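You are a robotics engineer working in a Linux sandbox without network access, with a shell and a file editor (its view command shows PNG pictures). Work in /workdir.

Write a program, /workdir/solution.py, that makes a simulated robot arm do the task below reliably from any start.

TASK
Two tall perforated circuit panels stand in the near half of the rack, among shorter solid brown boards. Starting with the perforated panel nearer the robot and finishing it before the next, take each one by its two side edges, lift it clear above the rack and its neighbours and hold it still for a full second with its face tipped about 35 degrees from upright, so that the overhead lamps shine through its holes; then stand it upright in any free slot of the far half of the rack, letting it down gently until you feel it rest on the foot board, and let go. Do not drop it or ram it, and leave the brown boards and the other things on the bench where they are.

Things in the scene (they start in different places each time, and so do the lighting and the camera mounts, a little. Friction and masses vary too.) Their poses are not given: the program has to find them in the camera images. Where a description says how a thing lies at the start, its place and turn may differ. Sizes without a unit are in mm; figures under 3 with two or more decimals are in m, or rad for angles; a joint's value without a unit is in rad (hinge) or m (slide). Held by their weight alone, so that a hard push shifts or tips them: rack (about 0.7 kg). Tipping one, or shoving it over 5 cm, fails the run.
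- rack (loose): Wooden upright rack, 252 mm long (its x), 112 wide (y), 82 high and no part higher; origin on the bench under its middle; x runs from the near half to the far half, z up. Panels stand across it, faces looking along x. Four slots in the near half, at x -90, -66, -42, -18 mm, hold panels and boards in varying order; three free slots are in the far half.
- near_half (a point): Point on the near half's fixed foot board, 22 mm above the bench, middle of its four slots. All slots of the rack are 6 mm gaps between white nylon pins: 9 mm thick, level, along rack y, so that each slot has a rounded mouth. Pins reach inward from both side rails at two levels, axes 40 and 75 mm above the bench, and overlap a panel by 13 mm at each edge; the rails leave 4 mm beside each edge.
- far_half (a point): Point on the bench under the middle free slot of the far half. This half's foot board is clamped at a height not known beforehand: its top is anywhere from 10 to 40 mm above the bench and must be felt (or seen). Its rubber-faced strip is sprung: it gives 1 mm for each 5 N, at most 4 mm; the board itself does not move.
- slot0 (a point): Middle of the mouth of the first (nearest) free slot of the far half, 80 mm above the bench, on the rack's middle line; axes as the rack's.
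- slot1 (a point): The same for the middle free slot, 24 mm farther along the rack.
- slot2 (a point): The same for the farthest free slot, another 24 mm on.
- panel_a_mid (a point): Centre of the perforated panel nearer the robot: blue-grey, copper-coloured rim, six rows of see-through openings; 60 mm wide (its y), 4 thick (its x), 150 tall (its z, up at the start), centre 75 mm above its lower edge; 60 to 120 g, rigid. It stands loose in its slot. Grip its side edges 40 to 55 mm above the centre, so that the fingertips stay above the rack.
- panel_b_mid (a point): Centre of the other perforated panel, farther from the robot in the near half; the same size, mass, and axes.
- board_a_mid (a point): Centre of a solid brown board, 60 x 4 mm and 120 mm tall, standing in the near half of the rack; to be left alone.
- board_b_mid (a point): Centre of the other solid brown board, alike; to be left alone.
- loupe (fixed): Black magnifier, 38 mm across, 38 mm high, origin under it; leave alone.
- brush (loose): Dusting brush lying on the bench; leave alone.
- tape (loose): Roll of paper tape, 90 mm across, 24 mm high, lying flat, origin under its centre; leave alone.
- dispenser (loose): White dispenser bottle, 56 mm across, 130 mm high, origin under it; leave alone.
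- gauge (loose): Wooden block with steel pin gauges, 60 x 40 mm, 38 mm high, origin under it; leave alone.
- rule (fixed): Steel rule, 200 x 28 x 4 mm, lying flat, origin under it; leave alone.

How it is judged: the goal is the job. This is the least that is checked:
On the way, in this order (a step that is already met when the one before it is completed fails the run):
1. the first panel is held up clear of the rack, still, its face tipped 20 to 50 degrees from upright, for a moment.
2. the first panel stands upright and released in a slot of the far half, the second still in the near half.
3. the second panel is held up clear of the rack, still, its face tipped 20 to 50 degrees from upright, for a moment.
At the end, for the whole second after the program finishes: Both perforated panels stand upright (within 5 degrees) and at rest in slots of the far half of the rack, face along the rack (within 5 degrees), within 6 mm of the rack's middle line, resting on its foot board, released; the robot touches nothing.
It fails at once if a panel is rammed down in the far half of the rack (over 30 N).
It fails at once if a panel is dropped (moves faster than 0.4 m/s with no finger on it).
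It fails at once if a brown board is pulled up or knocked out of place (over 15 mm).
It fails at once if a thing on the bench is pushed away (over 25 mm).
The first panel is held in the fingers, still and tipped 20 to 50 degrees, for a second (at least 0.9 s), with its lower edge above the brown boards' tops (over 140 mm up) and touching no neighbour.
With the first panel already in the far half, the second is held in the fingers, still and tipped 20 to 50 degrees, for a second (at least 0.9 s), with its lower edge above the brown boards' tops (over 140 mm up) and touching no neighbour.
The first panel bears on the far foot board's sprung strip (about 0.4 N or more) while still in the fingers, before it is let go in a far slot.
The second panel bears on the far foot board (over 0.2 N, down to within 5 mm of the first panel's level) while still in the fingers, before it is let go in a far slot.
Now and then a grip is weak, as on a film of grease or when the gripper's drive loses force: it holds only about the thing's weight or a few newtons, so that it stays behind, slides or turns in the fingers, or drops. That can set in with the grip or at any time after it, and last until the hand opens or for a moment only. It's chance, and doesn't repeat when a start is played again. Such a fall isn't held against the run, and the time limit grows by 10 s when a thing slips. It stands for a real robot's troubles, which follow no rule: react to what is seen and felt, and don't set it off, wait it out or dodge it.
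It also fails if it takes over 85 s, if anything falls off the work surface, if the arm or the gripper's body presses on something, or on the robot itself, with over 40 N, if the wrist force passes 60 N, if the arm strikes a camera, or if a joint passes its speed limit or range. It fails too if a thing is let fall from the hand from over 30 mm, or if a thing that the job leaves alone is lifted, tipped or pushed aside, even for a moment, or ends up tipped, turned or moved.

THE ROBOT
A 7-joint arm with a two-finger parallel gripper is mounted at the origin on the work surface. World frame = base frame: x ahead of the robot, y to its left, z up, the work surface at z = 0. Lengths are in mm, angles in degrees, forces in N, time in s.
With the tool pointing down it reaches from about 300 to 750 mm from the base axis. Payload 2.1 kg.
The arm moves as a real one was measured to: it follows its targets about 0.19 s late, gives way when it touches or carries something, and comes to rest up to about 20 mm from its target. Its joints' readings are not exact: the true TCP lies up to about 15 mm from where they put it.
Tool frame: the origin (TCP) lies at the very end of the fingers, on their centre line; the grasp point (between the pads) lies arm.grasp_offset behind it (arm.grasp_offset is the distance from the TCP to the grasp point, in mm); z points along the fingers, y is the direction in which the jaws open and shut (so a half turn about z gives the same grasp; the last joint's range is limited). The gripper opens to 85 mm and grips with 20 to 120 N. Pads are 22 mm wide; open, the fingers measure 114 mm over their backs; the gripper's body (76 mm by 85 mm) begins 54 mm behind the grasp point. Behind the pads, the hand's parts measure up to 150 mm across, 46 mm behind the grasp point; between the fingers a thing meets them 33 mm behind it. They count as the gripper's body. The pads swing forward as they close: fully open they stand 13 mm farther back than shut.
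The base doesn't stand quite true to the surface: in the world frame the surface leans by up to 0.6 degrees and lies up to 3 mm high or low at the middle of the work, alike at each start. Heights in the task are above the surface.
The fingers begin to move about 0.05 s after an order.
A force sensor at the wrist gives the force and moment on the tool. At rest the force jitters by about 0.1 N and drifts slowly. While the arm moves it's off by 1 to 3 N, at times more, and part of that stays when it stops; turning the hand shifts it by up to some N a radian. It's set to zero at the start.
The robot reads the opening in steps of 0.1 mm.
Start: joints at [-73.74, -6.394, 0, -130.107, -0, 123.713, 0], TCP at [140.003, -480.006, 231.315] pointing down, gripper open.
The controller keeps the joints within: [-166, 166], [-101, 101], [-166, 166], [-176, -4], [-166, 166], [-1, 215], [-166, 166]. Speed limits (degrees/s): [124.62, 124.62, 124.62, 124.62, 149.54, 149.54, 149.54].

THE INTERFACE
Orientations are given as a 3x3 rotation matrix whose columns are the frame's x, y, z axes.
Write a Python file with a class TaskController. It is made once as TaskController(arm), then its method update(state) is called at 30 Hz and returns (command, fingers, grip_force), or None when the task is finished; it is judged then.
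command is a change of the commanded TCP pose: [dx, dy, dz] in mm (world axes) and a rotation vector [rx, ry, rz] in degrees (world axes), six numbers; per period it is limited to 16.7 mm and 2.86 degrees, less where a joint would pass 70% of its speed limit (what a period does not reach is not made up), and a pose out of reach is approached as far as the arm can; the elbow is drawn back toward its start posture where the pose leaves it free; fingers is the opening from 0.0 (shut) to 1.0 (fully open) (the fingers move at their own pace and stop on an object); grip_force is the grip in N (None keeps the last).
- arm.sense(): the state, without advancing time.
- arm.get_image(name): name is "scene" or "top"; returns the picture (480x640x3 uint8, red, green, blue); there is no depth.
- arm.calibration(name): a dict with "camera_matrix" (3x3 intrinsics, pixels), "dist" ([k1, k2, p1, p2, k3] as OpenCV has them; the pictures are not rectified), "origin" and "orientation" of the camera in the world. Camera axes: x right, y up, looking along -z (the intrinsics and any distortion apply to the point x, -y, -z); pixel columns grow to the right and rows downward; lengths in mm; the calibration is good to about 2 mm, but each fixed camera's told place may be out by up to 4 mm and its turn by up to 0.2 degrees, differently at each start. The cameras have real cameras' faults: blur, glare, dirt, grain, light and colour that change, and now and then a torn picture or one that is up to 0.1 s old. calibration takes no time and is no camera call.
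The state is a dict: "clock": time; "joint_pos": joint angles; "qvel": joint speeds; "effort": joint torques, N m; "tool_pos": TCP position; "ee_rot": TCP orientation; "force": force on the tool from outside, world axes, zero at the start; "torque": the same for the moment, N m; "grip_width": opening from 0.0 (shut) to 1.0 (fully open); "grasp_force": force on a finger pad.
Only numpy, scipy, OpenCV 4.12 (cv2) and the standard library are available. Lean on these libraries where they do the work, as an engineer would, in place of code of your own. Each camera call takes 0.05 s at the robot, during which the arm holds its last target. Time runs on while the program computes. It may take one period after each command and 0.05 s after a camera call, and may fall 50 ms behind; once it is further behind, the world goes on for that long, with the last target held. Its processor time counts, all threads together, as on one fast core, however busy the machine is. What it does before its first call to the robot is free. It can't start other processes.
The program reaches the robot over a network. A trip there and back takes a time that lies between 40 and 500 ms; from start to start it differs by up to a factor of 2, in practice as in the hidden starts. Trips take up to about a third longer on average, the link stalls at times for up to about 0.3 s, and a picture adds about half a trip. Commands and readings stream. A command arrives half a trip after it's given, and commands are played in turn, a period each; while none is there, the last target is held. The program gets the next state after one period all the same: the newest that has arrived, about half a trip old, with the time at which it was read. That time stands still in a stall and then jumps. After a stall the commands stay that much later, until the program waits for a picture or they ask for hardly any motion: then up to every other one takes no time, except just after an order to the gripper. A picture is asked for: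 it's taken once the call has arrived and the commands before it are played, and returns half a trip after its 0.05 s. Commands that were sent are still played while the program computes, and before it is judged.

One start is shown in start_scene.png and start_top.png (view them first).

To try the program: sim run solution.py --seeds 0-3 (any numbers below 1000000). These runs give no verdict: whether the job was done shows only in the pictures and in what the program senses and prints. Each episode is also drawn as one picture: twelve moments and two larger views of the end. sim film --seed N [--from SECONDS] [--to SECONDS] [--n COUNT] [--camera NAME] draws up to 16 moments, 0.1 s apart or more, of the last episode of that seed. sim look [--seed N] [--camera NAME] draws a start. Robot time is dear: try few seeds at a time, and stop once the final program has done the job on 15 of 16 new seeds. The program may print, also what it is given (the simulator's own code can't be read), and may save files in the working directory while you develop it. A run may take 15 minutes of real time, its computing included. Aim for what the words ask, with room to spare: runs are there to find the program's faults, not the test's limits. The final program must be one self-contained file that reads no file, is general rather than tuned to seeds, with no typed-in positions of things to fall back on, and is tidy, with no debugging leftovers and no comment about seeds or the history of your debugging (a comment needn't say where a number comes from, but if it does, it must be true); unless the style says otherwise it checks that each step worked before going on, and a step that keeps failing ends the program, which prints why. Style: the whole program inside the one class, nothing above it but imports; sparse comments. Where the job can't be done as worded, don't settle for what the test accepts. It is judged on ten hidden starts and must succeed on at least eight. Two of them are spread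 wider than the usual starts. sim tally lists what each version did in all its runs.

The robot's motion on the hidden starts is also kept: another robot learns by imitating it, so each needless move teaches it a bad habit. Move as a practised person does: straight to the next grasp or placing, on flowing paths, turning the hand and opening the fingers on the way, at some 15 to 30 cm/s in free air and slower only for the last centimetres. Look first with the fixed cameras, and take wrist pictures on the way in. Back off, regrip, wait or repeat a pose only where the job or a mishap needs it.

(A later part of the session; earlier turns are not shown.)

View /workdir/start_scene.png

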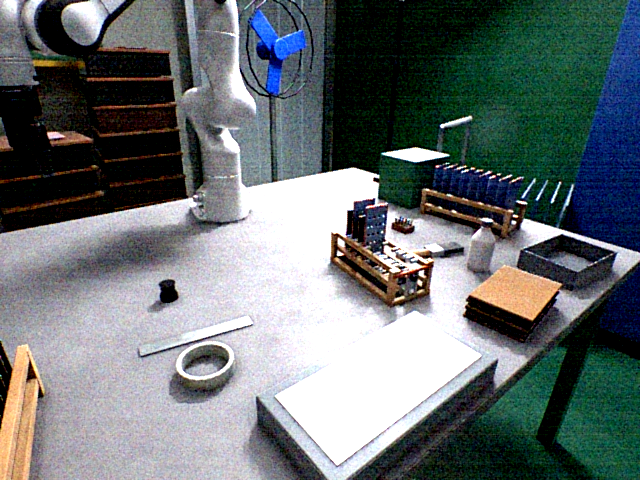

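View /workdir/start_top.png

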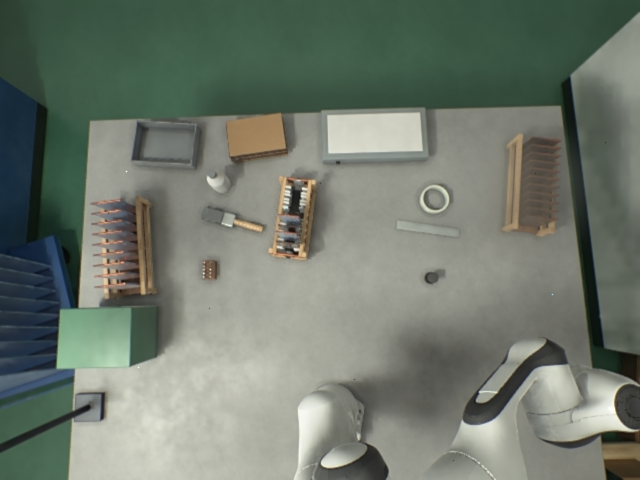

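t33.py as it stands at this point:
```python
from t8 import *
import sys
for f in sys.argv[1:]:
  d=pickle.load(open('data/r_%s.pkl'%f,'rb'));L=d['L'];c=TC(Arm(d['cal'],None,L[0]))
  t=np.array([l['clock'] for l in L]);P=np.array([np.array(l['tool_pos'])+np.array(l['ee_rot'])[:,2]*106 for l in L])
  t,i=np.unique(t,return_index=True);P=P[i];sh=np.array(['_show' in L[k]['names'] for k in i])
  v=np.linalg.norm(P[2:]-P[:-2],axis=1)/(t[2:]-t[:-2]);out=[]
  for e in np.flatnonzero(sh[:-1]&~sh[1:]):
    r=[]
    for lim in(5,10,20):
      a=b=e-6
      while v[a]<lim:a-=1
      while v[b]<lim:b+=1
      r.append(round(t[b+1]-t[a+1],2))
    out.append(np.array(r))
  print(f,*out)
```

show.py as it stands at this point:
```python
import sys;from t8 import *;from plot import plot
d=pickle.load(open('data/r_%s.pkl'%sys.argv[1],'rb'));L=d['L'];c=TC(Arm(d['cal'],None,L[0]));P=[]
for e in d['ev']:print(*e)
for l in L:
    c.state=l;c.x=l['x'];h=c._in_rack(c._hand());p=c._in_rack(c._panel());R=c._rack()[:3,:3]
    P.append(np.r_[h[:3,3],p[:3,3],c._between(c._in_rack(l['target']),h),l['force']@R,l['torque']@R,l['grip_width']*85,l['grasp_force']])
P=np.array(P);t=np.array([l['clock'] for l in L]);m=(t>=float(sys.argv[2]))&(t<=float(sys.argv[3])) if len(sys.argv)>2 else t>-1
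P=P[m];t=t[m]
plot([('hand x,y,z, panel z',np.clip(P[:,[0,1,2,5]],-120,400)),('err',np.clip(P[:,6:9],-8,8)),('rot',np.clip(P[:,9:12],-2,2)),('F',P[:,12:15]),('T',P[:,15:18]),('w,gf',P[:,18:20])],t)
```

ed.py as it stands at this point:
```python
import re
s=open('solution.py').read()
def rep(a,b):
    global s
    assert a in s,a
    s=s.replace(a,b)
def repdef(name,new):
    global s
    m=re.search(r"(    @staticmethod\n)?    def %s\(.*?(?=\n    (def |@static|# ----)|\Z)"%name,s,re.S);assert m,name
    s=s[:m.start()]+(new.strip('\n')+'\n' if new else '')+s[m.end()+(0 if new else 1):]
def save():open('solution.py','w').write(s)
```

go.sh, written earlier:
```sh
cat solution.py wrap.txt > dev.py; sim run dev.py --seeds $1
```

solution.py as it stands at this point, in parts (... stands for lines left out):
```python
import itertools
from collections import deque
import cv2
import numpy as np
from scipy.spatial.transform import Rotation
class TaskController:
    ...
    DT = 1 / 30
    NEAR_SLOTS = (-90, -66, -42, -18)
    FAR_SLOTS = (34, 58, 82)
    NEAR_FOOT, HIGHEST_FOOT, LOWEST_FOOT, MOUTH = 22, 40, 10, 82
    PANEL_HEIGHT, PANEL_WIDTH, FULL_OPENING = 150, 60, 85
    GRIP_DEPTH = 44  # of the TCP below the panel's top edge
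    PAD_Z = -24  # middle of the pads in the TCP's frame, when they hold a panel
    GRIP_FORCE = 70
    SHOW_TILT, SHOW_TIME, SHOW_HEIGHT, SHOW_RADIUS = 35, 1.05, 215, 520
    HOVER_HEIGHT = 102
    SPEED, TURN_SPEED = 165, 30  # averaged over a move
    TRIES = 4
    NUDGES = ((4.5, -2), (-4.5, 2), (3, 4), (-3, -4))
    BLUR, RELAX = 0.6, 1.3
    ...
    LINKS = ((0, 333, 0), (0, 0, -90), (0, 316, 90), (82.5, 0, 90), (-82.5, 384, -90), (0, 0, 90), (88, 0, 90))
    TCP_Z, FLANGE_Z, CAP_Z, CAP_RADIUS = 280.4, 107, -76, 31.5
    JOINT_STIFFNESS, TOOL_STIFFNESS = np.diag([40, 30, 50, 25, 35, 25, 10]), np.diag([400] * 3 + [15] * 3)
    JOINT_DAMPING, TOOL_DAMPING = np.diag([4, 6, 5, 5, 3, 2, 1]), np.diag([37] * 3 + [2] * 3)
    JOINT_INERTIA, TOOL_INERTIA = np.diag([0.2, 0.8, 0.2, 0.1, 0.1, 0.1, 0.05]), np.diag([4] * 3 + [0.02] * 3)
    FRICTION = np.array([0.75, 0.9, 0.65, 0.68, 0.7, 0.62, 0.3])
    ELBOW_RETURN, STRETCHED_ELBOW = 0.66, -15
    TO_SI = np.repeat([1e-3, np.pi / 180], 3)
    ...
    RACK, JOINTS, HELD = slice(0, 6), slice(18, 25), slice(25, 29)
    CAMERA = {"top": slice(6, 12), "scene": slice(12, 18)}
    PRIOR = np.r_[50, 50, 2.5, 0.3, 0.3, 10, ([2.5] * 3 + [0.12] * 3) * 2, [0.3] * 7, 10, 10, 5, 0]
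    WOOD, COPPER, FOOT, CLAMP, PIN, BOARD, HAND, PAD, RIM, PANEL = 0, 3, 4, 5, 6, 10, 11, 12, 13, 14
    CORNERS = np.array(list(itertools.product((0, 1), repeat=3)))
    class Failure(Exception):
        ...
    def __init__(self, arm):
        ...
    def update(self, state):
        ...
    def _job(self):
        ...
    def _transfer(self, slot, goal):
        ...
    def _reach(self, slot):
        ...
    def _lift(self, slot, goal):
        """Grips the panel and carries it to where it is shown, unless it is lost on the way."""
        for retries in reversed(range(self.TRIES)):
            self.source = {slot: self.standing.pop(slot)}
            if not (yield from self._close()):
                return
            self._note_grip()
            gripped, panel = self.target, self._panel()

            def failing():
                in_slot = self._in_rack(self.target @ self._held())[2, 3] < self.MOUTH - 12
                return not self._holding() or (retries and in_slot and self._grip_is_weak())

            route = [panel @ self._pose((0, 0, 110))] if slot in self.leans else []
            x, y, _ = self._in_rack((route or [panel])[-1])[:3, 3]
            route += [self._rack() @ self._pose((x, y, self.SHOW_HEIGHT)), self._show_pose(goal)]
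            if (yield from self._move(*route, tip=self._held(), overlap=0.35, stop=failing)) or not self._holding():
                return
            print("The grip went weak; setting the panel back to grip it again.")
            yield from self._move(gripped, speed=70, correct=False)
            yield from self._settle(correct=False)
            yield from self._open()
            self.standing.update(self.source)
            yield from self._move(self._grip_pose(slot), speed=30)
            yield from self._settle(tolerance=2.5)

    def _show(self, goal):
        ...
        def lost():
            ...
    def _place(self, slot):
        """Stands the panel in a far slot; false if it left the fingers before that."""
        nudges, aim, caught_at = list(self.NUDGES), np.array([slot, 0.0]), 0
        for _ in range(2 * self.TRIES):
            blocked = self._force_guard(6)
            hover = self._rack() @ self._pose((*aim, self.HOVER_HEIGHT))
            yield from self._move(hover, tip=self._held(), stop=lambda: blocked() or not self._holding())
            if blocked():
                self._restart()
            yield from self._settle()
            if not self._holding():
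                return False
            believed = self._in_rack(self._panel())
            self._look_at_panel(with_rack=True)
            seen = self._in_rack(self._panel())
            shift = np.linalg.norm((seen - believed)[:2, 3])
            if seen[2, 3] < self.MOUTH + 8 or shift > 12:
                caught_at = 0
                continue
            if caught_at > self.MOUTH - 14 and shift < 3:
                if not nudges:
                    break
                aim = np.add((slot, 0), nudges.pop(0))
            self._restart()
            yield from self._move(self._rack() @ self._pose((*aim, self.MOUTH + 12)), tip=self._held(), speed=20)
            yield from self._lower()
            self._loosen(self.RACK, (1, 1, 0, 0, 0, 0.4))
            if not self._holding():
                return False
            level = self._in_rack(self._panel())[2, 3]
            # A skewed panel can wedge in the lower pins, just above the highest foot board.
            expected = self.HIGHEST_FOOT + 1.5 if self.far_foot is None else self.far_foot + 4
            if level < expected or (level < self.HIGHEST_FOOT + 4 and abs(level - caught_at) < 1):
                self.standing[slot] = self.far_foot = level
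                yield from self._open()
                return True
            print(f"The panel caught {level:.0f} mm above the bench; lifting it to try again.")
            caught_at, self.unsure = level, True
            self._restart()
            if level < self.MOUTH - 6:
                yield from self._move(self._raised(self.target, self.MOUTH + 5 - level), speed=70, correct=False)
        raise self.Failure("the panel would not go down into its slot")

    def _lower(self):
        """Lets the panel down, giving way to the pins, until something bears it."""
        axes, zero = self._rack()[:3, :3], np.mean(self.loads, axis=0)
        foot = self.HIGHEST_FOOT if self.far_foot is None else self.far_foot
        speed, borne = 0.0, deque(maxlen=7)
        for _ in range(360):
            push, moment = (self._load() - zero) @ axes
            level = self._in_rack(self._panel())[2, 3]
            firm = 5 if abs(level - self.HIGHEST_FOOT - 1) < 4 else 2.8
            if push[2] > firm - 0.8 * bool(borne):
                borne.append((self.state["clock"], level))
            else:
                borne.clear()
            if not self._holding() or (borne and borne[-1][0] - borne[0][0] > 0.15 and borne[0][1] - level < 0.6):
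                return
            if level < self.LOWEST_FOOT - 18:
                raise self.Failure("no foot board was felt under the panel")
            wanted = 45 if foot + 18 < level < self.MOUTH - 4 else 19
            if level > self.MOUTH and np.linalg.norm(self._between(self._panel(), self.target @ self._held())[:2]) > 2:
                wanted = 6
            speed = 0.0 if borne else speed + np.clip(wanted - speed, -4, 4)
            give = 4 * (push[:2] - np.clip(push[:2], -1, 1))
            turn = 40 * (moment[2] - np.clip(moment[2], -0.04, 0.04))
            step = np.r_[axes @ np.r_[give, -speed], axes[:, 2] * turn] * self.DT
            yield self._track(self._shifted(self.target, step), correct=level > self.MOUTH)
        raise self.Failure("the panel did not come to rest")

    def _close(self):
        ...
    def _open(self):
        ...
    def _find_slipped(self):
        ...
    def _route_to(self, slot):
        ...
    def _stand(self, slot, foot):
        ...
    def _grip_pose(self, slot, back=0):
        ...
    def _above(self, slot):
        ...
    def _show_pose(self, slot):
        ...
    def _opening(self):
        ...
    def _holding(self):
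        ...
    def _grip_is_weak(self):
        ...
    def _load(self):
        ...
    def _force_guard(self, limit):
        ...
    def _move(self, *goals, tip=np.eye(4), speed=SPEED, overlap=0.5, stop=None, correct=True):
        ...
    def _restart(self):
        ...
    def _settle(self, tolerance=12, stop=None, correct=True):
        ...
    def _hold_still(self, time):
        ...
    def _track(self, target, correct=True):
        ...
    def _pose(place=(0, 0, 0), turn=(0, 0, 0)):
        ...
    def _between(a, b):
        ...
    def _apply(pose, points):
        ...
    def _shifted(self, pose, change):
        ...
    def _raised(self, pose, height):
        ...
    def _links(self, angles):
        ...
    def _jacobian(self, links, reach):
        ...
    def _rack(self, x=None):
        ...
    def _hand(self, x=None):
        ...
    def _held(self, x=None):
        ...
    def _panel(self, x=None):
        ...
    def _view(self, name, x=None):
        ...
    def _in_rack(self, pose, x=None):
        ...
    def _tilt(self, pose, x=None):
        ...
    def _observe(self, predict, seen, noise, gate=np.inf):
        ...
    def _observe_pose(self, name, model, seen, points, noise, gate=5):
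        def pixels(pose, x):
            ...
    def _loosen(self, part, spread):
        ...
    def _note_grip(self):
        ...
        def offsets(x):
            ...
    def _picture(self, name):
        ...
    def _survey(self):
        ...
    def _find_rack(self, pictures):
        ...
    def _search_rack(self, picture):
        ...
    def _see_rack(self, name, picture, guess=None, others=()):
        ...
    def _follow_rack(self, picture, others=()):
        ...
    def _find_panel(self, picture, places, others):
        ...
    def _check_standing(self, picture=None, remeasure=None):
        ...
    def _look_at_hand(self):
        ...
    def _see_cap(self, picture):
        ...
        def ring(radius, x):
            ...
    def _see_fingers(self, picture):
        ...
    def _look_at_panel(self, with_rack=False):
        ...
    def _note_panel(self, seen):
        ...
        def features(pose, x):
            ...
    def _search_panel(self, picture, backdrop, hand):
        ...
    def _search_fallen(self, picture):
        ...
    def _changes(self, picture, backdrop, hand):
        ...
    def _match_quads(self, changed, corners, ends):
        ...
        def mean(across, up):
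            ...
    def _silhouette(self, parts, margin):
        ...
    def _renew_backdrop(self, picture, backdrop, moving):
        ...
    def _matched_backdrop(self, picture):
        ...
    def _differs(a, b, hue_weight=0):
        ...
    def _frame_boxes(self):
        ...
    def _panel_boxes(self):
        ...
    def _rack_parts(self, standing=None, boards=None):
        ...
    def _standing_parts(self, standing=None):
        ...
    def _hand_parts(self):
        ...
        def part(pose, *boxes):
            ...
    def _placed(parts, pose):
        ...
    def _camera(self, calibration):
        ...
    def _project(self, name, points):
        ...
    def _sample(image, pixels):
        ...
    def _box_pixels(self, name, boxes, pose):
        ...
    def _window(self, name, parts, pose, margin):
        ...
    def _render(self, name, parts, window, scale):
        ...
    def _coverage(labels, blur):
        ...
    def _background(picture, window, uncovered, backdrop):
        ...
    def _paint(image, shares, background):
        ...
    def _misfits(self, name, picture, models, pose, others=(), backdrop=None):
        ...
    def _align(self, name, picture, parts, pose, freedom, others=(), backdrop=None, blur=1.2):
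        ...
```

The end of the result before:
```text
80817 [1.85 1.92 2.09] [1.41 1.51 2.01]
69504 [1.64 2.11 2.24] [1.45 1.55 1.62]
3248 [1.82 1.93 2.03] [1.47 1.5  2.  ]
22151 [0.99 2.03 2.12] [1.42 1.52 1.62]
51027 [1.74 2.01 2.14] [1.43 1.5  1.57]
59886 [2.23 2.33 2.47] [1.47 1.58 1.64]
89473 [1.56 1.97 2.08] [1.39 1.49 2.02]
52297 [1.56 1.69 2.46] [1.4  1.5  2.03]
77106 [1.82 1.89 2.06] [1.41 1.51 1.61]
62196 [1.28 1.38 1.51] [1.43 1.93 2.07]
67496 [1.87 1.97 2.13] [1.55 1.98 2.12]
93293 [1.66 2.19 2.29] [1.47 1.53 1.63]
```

```bash
cd /workdir && sh go.sh 200-203 | tee o.txt; python3 t33.py $(grep TAG o.txt | awk '{print $2}')
```

```text
seed 200: ran (36.28 s, 1.54 s of it while the program computed)
  peaks (forces smoothed over 0.04 s; joint_speed as a share of its limit): {'wrist_N': 4.5, 'joint_speed': 0.49}
  printed:
    TAG 98841
      padforce t=7.73 75 ['_lift', '_close']
      look t=12.6  moved [-0.7  1.   0.7] held [  1.4 127.4   0.2  -0.1] tilt 34.4
      look t=14.4  moved [ 0.3  1.3 -0.1] held [  2.4 127.1   0.1  -0.5] tilt 0.2
      down t=18.5 [82.1 -0.  22.9] tilt 0.1 [-0.9 -0.5  2.3] held [  2.4 127.1   0.1  -0.5]
      padforce t=22.57 75 ['_lift', '_close']
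      look t=27.1  moved [-0.2  0.3  0.5] held [  0.2 129.5  -0.   -0.1] tilt 34.6
      look t=28.9  moved [-1.4  0.5  0.1] held [  0.6 129.6   0.7  -0.4] tilt -0.0
      down t=33.2 [33.3  0.1 22.3] tilt 0.1 [-1.4 -0.5  3.1] held [  0.6 129.6   0.7  -0.4]
    Both panels were shown and stand in the far half.
      rack [525.7 152.7  -1.8   0.    0.1  -9.8] joints*10 [ 0.6  0.8  0.1 -1.2  0.5 -1.4 -2.1]
seed 201: ran (40.71 s, 1.62 s of it while the program computed)
  peaks (forces smoothed over 0.04 s; joint_speed as a share of its limit): {'wrist_N': 14.35, 'joint_speed': 0.6}
  printed:
    TAG 17839
      padforce t=7.16 42 ['_lift', '_close']
      look t=13.0  moved [-0.5  0.5  0.3] held [  0.8 129.5   0.6  -0.2] tilt 34.2
      look t=14.8  moved [-0.1  1.7 -0.1] held [  1.9 129.1   0.8  -0.2] tilt 0.0
      down t=19.5 [81.7 -0.1 15.8] tilt 0.2 [-0.9  0.1  3.6] held [  1.9 129.1   0.8  -0.2]
      padforce t=23.43 75 ['_lift', '_close']
      padforce t=23.69 13 ['_lift', '_move']
    The grip went weak; setting the panel back to grip it again.
      padforce t=25.23 75 ['_lift', '_close']
      padforce t=25.76 18 ['_lift', '_move']
    The grip went weak; setting the panel back to grip it again.
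      padforce t=25.86 75 ['_lift', '_move']
      padforce t=27.69 75 ['_lift', '_close']
      look t=32.3  moved [1.1 0.6 1. ] held [ -0.7 129.7  -0.8  -0.1] tilt 35.3
      look t=34.1  moved [-0.4  0.5  0.1] held [ -0.3 129.8  -0.7  -0.2] tilt 0.0
      down t=37.8 [34.5  0.8 15.5] tilt 0.2 [-0.8 -0.   2.8] held [ -0.3 129.8  -0.7  -0.2]
    Both panels were shown and stand in the far half.
      rack [553.5  37.9  -1.3  -0.    0.1   2.2] joints*10 [ 1.9  0.8  1.5 -0.5  0.6 -0.3 -1.3]
seed 202: ran (36.38 s, 1.73 s of it while the program computed)
  peaks (forces smoothed over 0.04 s; joint_speed as a share of its limit): {'wrist_N': 4.54, 'joint_speed': 0.51}
  printed:
    TAG 6470
      padforce t=6.13 74 ['_lift', '_close']
      look t=11.0  moved [ 0.2  0.6 -0.1] held [ -0.2 128.7   0.1  -0.1] tilt 34.1
      look t=12.9  moved [-0.6 -0.1 -0.3] held [  0.5 128.8   0.5  -0.4] tilt -0.5
      down t=17.1 [82.  -0.5 21.6] tilt 0.1 [-1.5  0.3  3.2] held [  0.5 128.8   0.5  -0.4]
      padforce t=21.25 75 ['_lift', '_close']
      padforce t=21.52 13 ['_lift', '_move']
    The grip went weak; setting the panel back to grip it again.
      padforce t=23.22 74 ['_lift', '_close']
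      look t=27.8  moved [1.  1.2 0.7] held [  1.1 130.3  -0.5  -0.1] tilt 34.9
      look t=29.6  moved [-0.7 -0.4 -0.1] held [  1.9 130.4   0.   -0.3] tilt -0.2
      down t=33.4 [33.6 -0.3 21.9] tilt 0.2 [-1.2  0.9  3.2] held [  1.9 130.4   0.   -0.3]
    Both panels were shown and stand in the far half.
      rack [ 472.2 -126.4   -2.     0.     0.     4.9] joints*10 [ 2.6  2.3  0.6 -3.2 -0.2 -0.6 -2. ]
seed 203: ran (35.43 s, 1.76 s of it while the program computed)
  peaks (forces smoothed over 0.04 s; joint_speed as a share of its limit): {'wrist_N': 4.79, 'joint_speed': 0.55}
  printed:
    TAG 5310
      padforce t=7.26 75 ['_lift', '_close']
      look t=11.5  moved [-0.9  1.7  1.4] held [  2.7 127.5   0.2  -0.1] tilt 34.5
      look t=13.3  moved [-0.3  1.3 -0.4] held [  4.  127.3   0.5  -0.8] tilt -0.1
      down t=18.3 [82.1 -0.1  9.9] tilt 0.3 [-0.7  0.1  2.7] held [  4.  127.3   0.5  -0.8]
      padforce t=22.41 75 ['_lift', '_close']
      look t=26.5  moved [0.2 0.9 0.7] held [  0.8 129.8  -0.   -0.1] tilt 34.7
      look t=28.3  moved [-0.4  0.  -0.3] held [  1.4 129.9   0.3  -0.3] tilt -0.1
      down t=32.4 [33.9  0.5  9.2] tilt 0.2 [-0.8  0.2  3.8] held [  1.4 129.9   0.3  -0.3]
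    Both panels were shown and stand in the far half.
      rack [542.5  74.8  -2.1  -0.   -0.1  -7.9] joints*10 [ 2.1  2.3  1.1  0.1  1.1  0.5 -2.7]
seed 200 drawn, picture: /workdir/pics/film_51_200.png
seed 201 drawn, picture: /workdir/pics/film_51_201.png
seed 202 drawn, picture: /workdir/pics/film_51_202.png
seed 203 drawn, picture: /workdir/pics/film_51_203.png
4 run
98841 [2.43 2.55 2.69] [1.83 1.99 2.26]
17839 [3.13 3.23 3.33] [2.43 2.46 2.56]
6470 [2.48 2.63 2.76] [2.24 2.32 2.45]
5310 [1.78 1.88 2.04] [1.74 1.81 1.91]
```

```bash
cd /workdir && python3 show.py 17839 22 30
```

View /workdir/pl.png

```text
0.4 _see_rack True [-0.07 -0.81  0.37 -0.68] [ 1.26 -2.66  0.03]
0.4 _see_rack True [0.45 1.45 0.34 2.08] [-0.49 -0.27  0.44]
5.0 _see_cap True [-1.2  0. ] [0.09 1.87 0.08]
5.2 _see_rack True [ 0.12 -0.04 -0.01  0.11] [-0.07 -0.06 -0.02]
5.2 _see_fingers True [-0.1   0.21] [-0.29 -0.06 -0.48]
7.3 _note_grip True [-0.66  0.17  0.27] [-0.83  0.01  0.17]
13.0 _note_panel True [-0.05 -0.36  0.51 -0.8  -2.26] [-0.5   0.49  0.23]
14.8 _see_rack True [ 0.12  0.01 -0.11  0.06] [0.   0.06 0.02]
14.8 _note_panel True [ 0.45 -0.12  1.14 -0.01  0.  ] [ 0.02  1.26 -0.06]
21.7 _see_cap True [-0.2  0.3] [-0.08  0.1  -0.04]
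21.9 _see_rack True [ 0.08  0.19 -0.09  0.15] [-0.2   0.19  0.02]
21.9 _see_fingers True [-0.1   0.15] [-0.04 -0.   -0.07]
23.5 _note_grip True [-0.12 -0.15  0.11] [-0.19  0.   -0.15]
25.3 _note_grip True [ 0.14 -0.68  0.05] [ 0.11  0.   -0.68]
27.8 _note_grip True [-0.76  0.11  0.06] [-0.8   0.01  0.11]
32.3 _note_panel True [ 0.95 -0.81 -0.29  0.05 -1.3 ] [1.11 0.63 1.05]
34.1 _see_rack True [0.23 0.29 0.44 0.19] [-0.15 -0.17  0.  ]
34.1 _note_panel True [ 0.05 -0.17  0.32 -0.11 -0.83] [-0.1   0.25  0.08]
```

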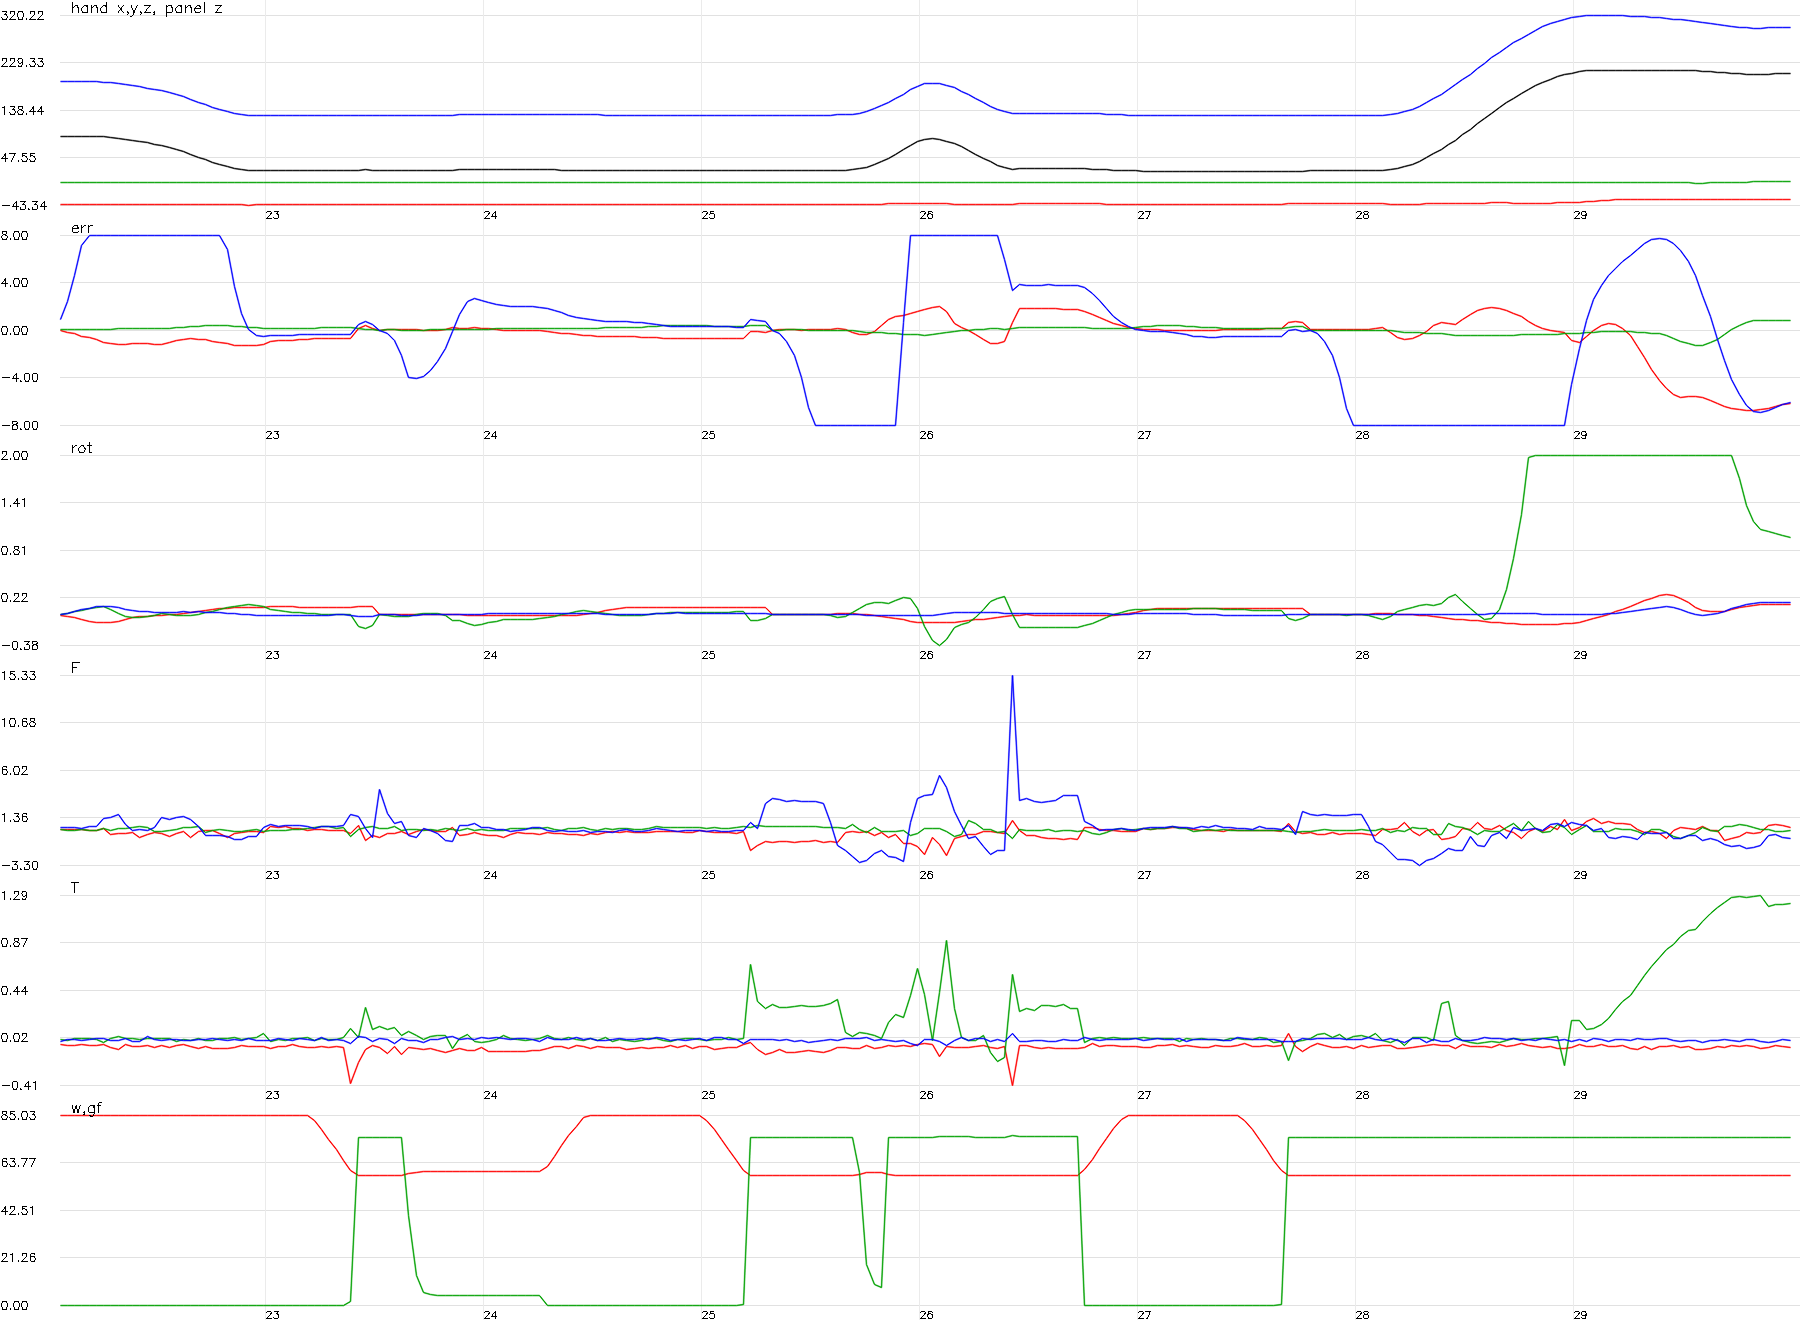

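```bash
cd /workdir && cp solution.py v5.py && cat > e13.py <<'E'
from ed import *
rep("[2, 3] < self.MOUTH - 12\n","[2, 3] < self.MOUTH - 24\n")
rep("yield from self._move(gripped, speed=70, correct=False)","yield from self._move(gripped, speed=28, correct=False)")
rep('''            if level < self.LOWEST_FOOT - 18:
''','''            # A weak grip slides down a resting panel with hardly any force.
            if self._grip_is_weak() and level < (self.far_foot or self.LOWEST_FOOT) - 8:
                return
            if level < self.LOWEST_FOOT - 18:
''')
rep('''                self.standing[slot] = self.far_foot = level
''','''                self.standing[slot] = max(level, self.LOWEST_FOOT)
                self.far_foot = None if self._grip_is_weak() else level
''')
save()
E
python3 e13.py; diff v5.py solution.py; python3 -m pyflakes solution.py 2>&1 | head; sim run solution.py --seeds 300-303
```

```text
149c149
<                 in_slot = self._in_rack(self.target @ self._held())[2, 3] < self.MOUTH - 12
---
>                 in_slot = self._in_rack(self.target @ self._held())[2, 3] < self.MOUTH - 24
158c158
<             yield from self._move(gripped, speed=70, correct=False)
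---
>             yield from self._move(gripped, speed=28, correct=False)
223c223,224
<                 self.standing[slot] = self.far_foot = level
---
>                 self.standing[slot] = max(level, self.LOWEST_FOOT)
>                 self.far_foot = None if self._grip_is_weak() else level
246a248,250
>                 return
>             # A weak grip slides down a resting panel with hardly any force.
>             if self._grip_is_weak() and level < (self.far_foot or self.LOWEST_FOOT) - 8:
seed 300: ran (35.43 s, 1.79 s of it while the program computed)
  peaks (forces smoothed over 0.04 s; joint_speed as a share of its limit): {'wrist_N': 5.16, 'joint_speed': 0.6}
  printed:
    Both panels were shown and stand in the far half.
seed 301: ran (33.25 s, 1.46 s of it while the program computed)
  peaks (forces smoothed over 0.04 s; joint_speed as a share of its limit): {'wrist_N': 4.17, 'joint_speed': 0.56}
  printed:
    Both panels were shown and stand in the far half.
seed 302: ran (36.52 s, 1.35 s of it while the program computed)
  peaks (forces smoothed over 0.04 s; joint_speed as a share of its limit): {'wrist_N': 7.44, 'joint_speed': 0.56}
  printed:
    Both panels were shown and stand in the far half.
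seed 303: ran (38.33 s, 1.56 s of it while the program computed)
  peaks (forces smoothed over 0.04 s; joint_speed as a share of its limit): {'wrist_N': 5.15, 'joint_speed': 0.57}
  printed:
    The grip went weak; setting the panel back to grip it again.
    Both panels were shown and stand in the far half.
seed 300 drawn, picture: /workdir/pics/film_55_300.png
seed 301 drawn, picture: /workdir/pics/film_55_301.png
seed 302 drawn, picture: /workdir/pics/film_55_302.png
seed 303 drawn, picture: /workdir/pics/film_55_303.png
4 run
```

```bash
cd /workdir && sim run solution.py --seeds 304-309
```

```text
seed 304: ran (36.4 s, 1.57 s of it while the program computed)
  peaks (forces smoothed over 0.04 s; joint_speed as a share of its limit): {'wrist_N': 4.74, 'joint_speed': 0.58}
  printed:
    The grip went weak; setting the panel back to grip it again.
    Both panels were shown and stand in the far half.
seed 305: ran (35.33 s, 1.49 s of it while the program computed)
  peaks (forces smoothed over 0.04 s; joint_speed as a share of its limit): {'wrist_N': 4.69, 'joint_speed': 0.66}
  printed:
    Both panels were shown and stand in the far half.
seed 306: ran (35.08 s, 1.82 s of it while the program computed)
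  peaks (forces smoothed over 0.04 s; joint_speed as a share of its limit): {'wrist_N': 4.67, 'joint_speed': 0.5}
  printed:
    Both panels were shown and stand in the far half.
seed 307: ran (35.0 s, 1.5 s of it while the program computed)
  peaks (forces smoothed over 0.04 s; joint_speed as a share of its limit): {'wrist_N': 4.44, 'joint_speed': 0.58}
  printed:
    The grip went weak; setting the panel back to grip it again.
    Both panels were shown and stand in the far half.
seed 308: ran (33.81 s, 1.86 s of it while the program computed)
  peaks (forces smoothed over 0.04 s; joint_speed as a share of its limit): {'wrist_N': 4.46, 'joint_speed': 0.63}
  printed:
    Both panels were shown and stand in the far half.
seed 309: ran (33.75 s, 1.6 s of it while the program computed)
  peaks (forces smoothed over 0.04 s; joint_speed as a share of its limit): {'wrist_N': 4.67, 'joint_speed': 0.53}
  printed:
    Both panels were shown and stand in the far half.
seed 304 drawn, picture: /workdir/pics/film_61_304.png
seed 305 drawn, picture: /workdir/pics/film_61_305.png
seed 306 drawn, picture: /workdir/pics/film_61_306.png
seed 307 drawn, picture: /workdir/pics/film_61_307.png
seed 308 drawn, picture: /workdir/pics/film_61_308.png
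seed 309 drawn, picture: /workdir/pics/film_61_309.png
6 run
```

```bash
cd /workdir && sim run solution.py --seeds 310-315; sim tally | tail -8
```

```text
seed 310: ran (36.75 s, 1.52 s of it while the program computed)
  peaks (forces smoothed over 0.04 s; joint_speed as a share of its limit): {'wrist_N': 5.15, 'joint_speed': 0.58}
  printed:
    The grip went weak; setting the panel back to grip it again.
    Both panels were shown and stand in the far half.
seed 311: ran (36.04 s, 1.4 s of it while the program computed)
  peaks (forces smoothed over 0.04 s; joint_speed as a share of its limit): {'wrist_N': 6.71, 'joint_speed': 0.59}
  printed:
    Both panels were shown and stand in the far half.
seed 312: ran (36.53 s, 1.55 s of it while the program computed)
  peaks (forces smoothed over 0.04 s; joint_speed as a share of its limit): {'wrist_N': 4.97, 'joint_speed': 0.53}
  printed:
    Both panels were shown and stand in the far half.
seed 313: ran (33.33 s, 1.52 s of it while the program computed)
  peaks (forces smoothed over 0.04 s; joint_speed as a share of its limit): {'wrist_N': 4.9, 'joint_speed': 0.58}
  printed:
    Both panels were shown and stand in the far half.
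seed 314: ran (51.86 s, 3.03 s of it while the program computed)
  peaks (forces smoothed over 0.04 s; joint_speed as a share of its limit): {'wrist_N': 4.95, 'joint_speed': 0.57}
  printed:
    The grip went weak; setting the panel back to grip it again.
    The grip went weak; setting the panel back to grip it again.
    The panel caught 76 mm above the bench; lifting it to try again.
    The panel caught 79 mm above the bench; lifting it to try again.
    The panel caught 79 mm above the bench; lifting it to try again.
    The panel caught 77 mm above the bench; lifting it to try again.
    The panel caught 80 mm above the bench; lifting it to try again.
    Both panels were shown and stand in the far half.
seed 315: ran (39.35 s, 1.55 s of it while the program computed)
  peaks (forces smoothed over 0.04 s; joint_speed as a share of its limit): {'wrist_N': 4.6, 'joint_speed': 0.61}
  printed:
    The grip went weak; setting the panel back to grip it again.
    The grip went weak; setting the panel back to grip it again.
    The grip went weak; setting the panel back to grip it again.
    Both panels were shown and stand in the far half.
seed 310 drawn, picture: /workdir/pics/film_67_310.png
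seed 311 drawn, picture: /workdir/pics/film_67_311.png
seed 312 drawn, picture: /workdir/pics/film_67_312.png
seed 313 drawn, picture: /workdir/pics/film_67_313.png
seed 314 drawn, picture: /workdir/pics/film_67_314.png
seed 315 drawn, picture: /workdir/pics/film_67_315.png
6 run
version 7, devf.py: 1 runs, on seeds 21; peak wrist force 4 N, highest fall 104 mm, largest shift of a thing to be left alone 5 mm
version 8, devf.py: 1 runs, on seeds 21; peak wrist force 4 N, highest fall 172 mm, largest shift of a thing to be left alone 0 mm
version 9, devf.py: 1 runs, on seeds 21; peak wrist force 4 N, highest fall 139 mm, largest shift of a thing to be left alone 1 mm
version 10, devf.py: 1 runs, on seeds 25; peak wrist force 5 N, highest fall 116 mm, largest shift of a thing to be left alone 0 mm
version 11, devf.py: 1 runs, on seeds 21; peak wrist force 4 N, highest fall 88 mm, largest shift of a thing to be left alone 0 mm
version 12, dev.py: 12 runs, on seeds 100-111; peak wrist force 6 N, highest fall 0 mm, largest shift of a thing to be left alone 0 mm
version 13, dev.py: 4 runs, on seeds 200-203; peak wrist force 14 N, highest fall 0 mm, largest shift of a thing to be left alone 2 mm
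version 14, solution.py as it stands: 16 runs, on seeds 300-315; peak wrist force 7 N, highest fall 0 mm, largest shift of a thing to be left alone 4 mm
```

```bash
cd /workdir && python3 - <<'E'
import cv2,glob,numpy as np
t=[]
for s in range(300,316):
    im=cv2.imread(sorted(glob.glob('pics/film_*_%d.png'%s))[-1])[675:,600:][120:370,130:450];im=cv2.resize(im,None,fx=1.45,fy=1.45,interpolation=cv2.INTER_CUBIC)
    cv2.putText(im,str(s),(5,22),0,.7,(0,255,255),2);t.append(im)
cv2.imwrite('z.png',np.vstack([np.hstack(t[i:i+4]) for i in range(0,16,4)]))
E
sim film --seed 314 --from 8 --to 51 --n 16
```

View /workdir/z.png

```text
picture: /workdir/pics/part_3_314.png
```

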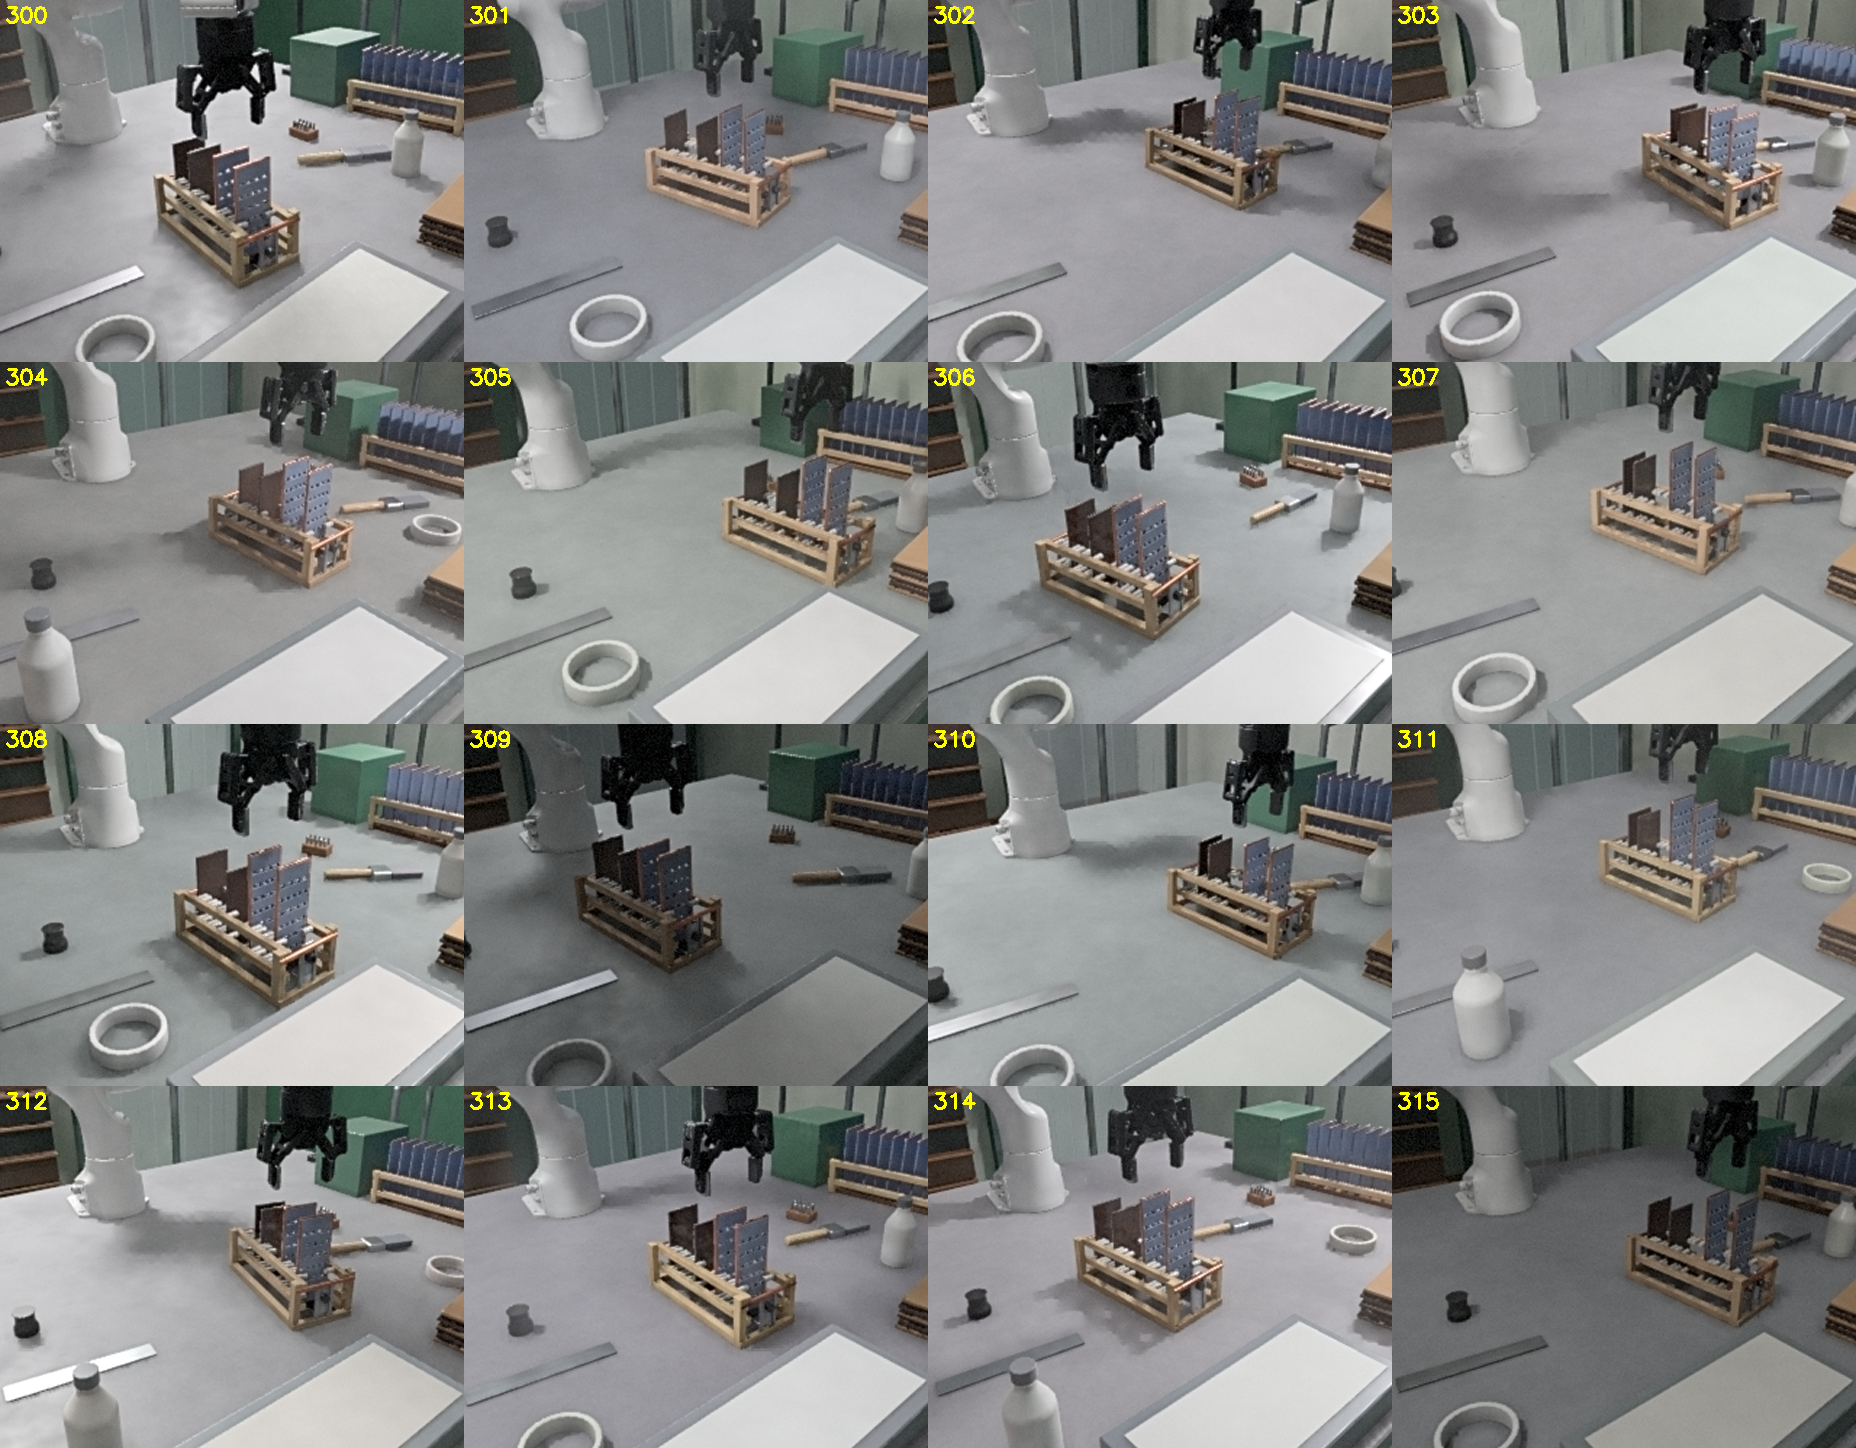

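View /workdir/pics/part_3_314.png

```bash
cd /workdir && grep -n "#" solution.py; grep -niE "seed|debug|open\(|pickle" solution.py | grep -v "_open"; head -10 solution.py; sim tally | tail -1
```

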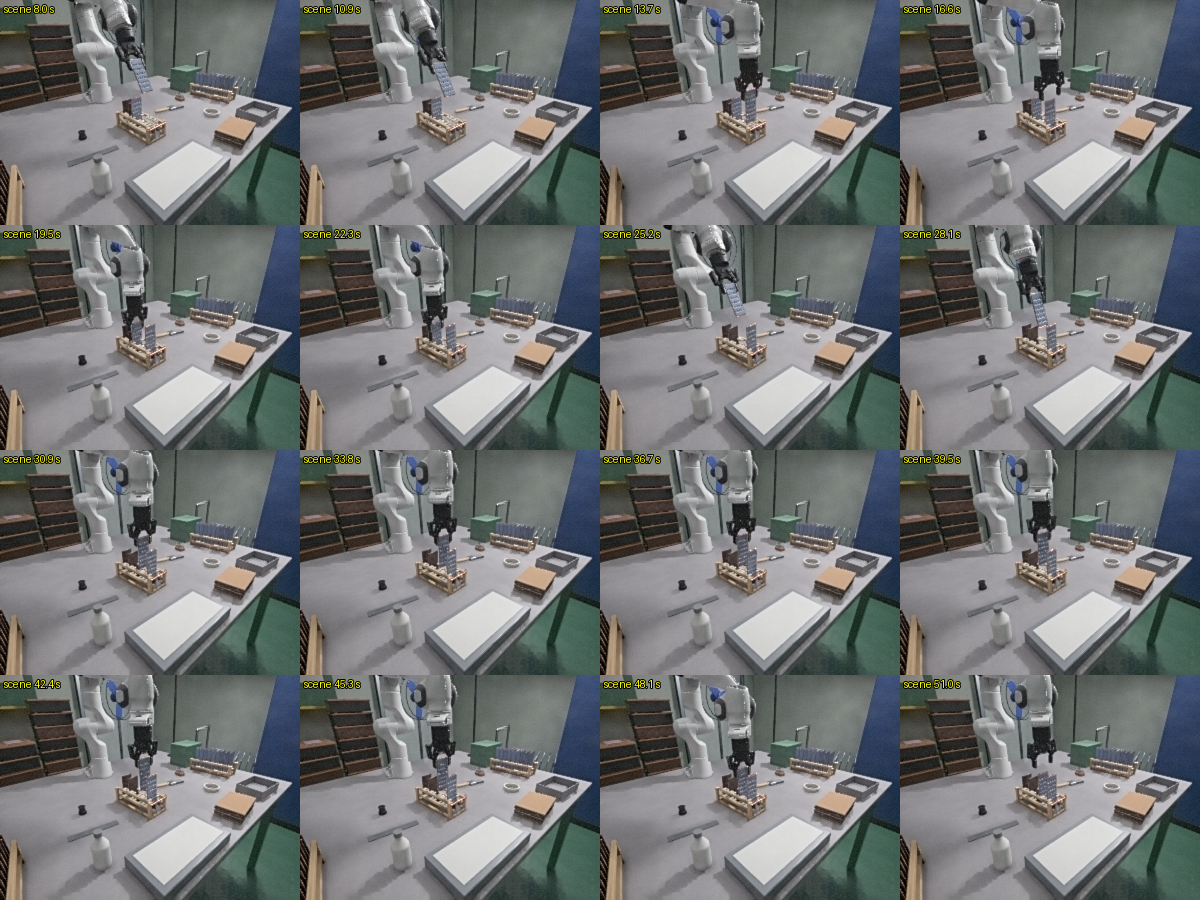

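```text
22:    GRIP_DEPTH = 44  # of the TCP below the panel's top edge
23:    PAD_Z = -24  # middle of the pads in the TCP's frame, when they hold a panel
27:    SPEED, TURN_SPEED = 165, 30  # averaged over a move
32:    # Arm: modified DH rows (a, d, alpha), and its servo's behaviour in SI units.
42:    # Parts of the filter's state, in mm and degrees; HELD is the panel's offset
43:    # across the pads, its length beyond their middle, and its pitch and twist about that middle.
63:        self.standing = {}  # slot x -> height of the lower edge of the panel in it
64:        self.leans = {}  # pitch of a panel that fell and leans in the rack; its lower edge's x serves as its slot
66:        self.source = {}  # the same for the slot that the held panel came from
96:    # ---- The job ----
220:            # A skewed panel can wedge in the lower pins, just above the highest foot board.
249:            # A weak grip slides down a resting panel with hardly any force.
350:    # ---- Motion ----
424:            # The delay varies, so the error is taken from the nearest of the recent targets.
445:    # ---- Geometry ----
482:    # ---- Estimates: each pose is a function of the filter's state ----
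550:    # ---- Looking ----
792:    # ---- Models: a part is (boxes, pose), a box is (material, low corner, high corner) ----
838:        # The linkage's joints are complex numbers, y + iz.
857:    # ---- Fitting models to pictures ----
import itertools
from collections import deque

import cv2
import numpy as np
from scipy.spatial.transform import Rotation


class TaskController:
    """Shows two perforated panels to the lamps and moves them to the rack's far half.
version 14, solution.py as it stands: 16 runs, on seeds 300-315; peak wrist force 7 N, highest fall 0 mm, largest shift of a thing to be left alone 4 mm
```

```bash
cd /workdir && cp solution.py v6.py && sed -i 's/# the same for the slot that the held panel came from/# slot and foot height that the held panel came from/' solution.py && python3 -c "
import ast;print(ast.dump(ast.parse(open('v6.py').read()))==ast.dump(ast.parse(open('solution.py').read())))"; sim tally | tail -2
```

```text
True
version 14, solution.py: 16 runs, on seeds 300-315; peak wrist force 7 N, highest fall 0 mm, largest shift of a thing to be left alone 4 mm
The program as it stands hasn't run.
```

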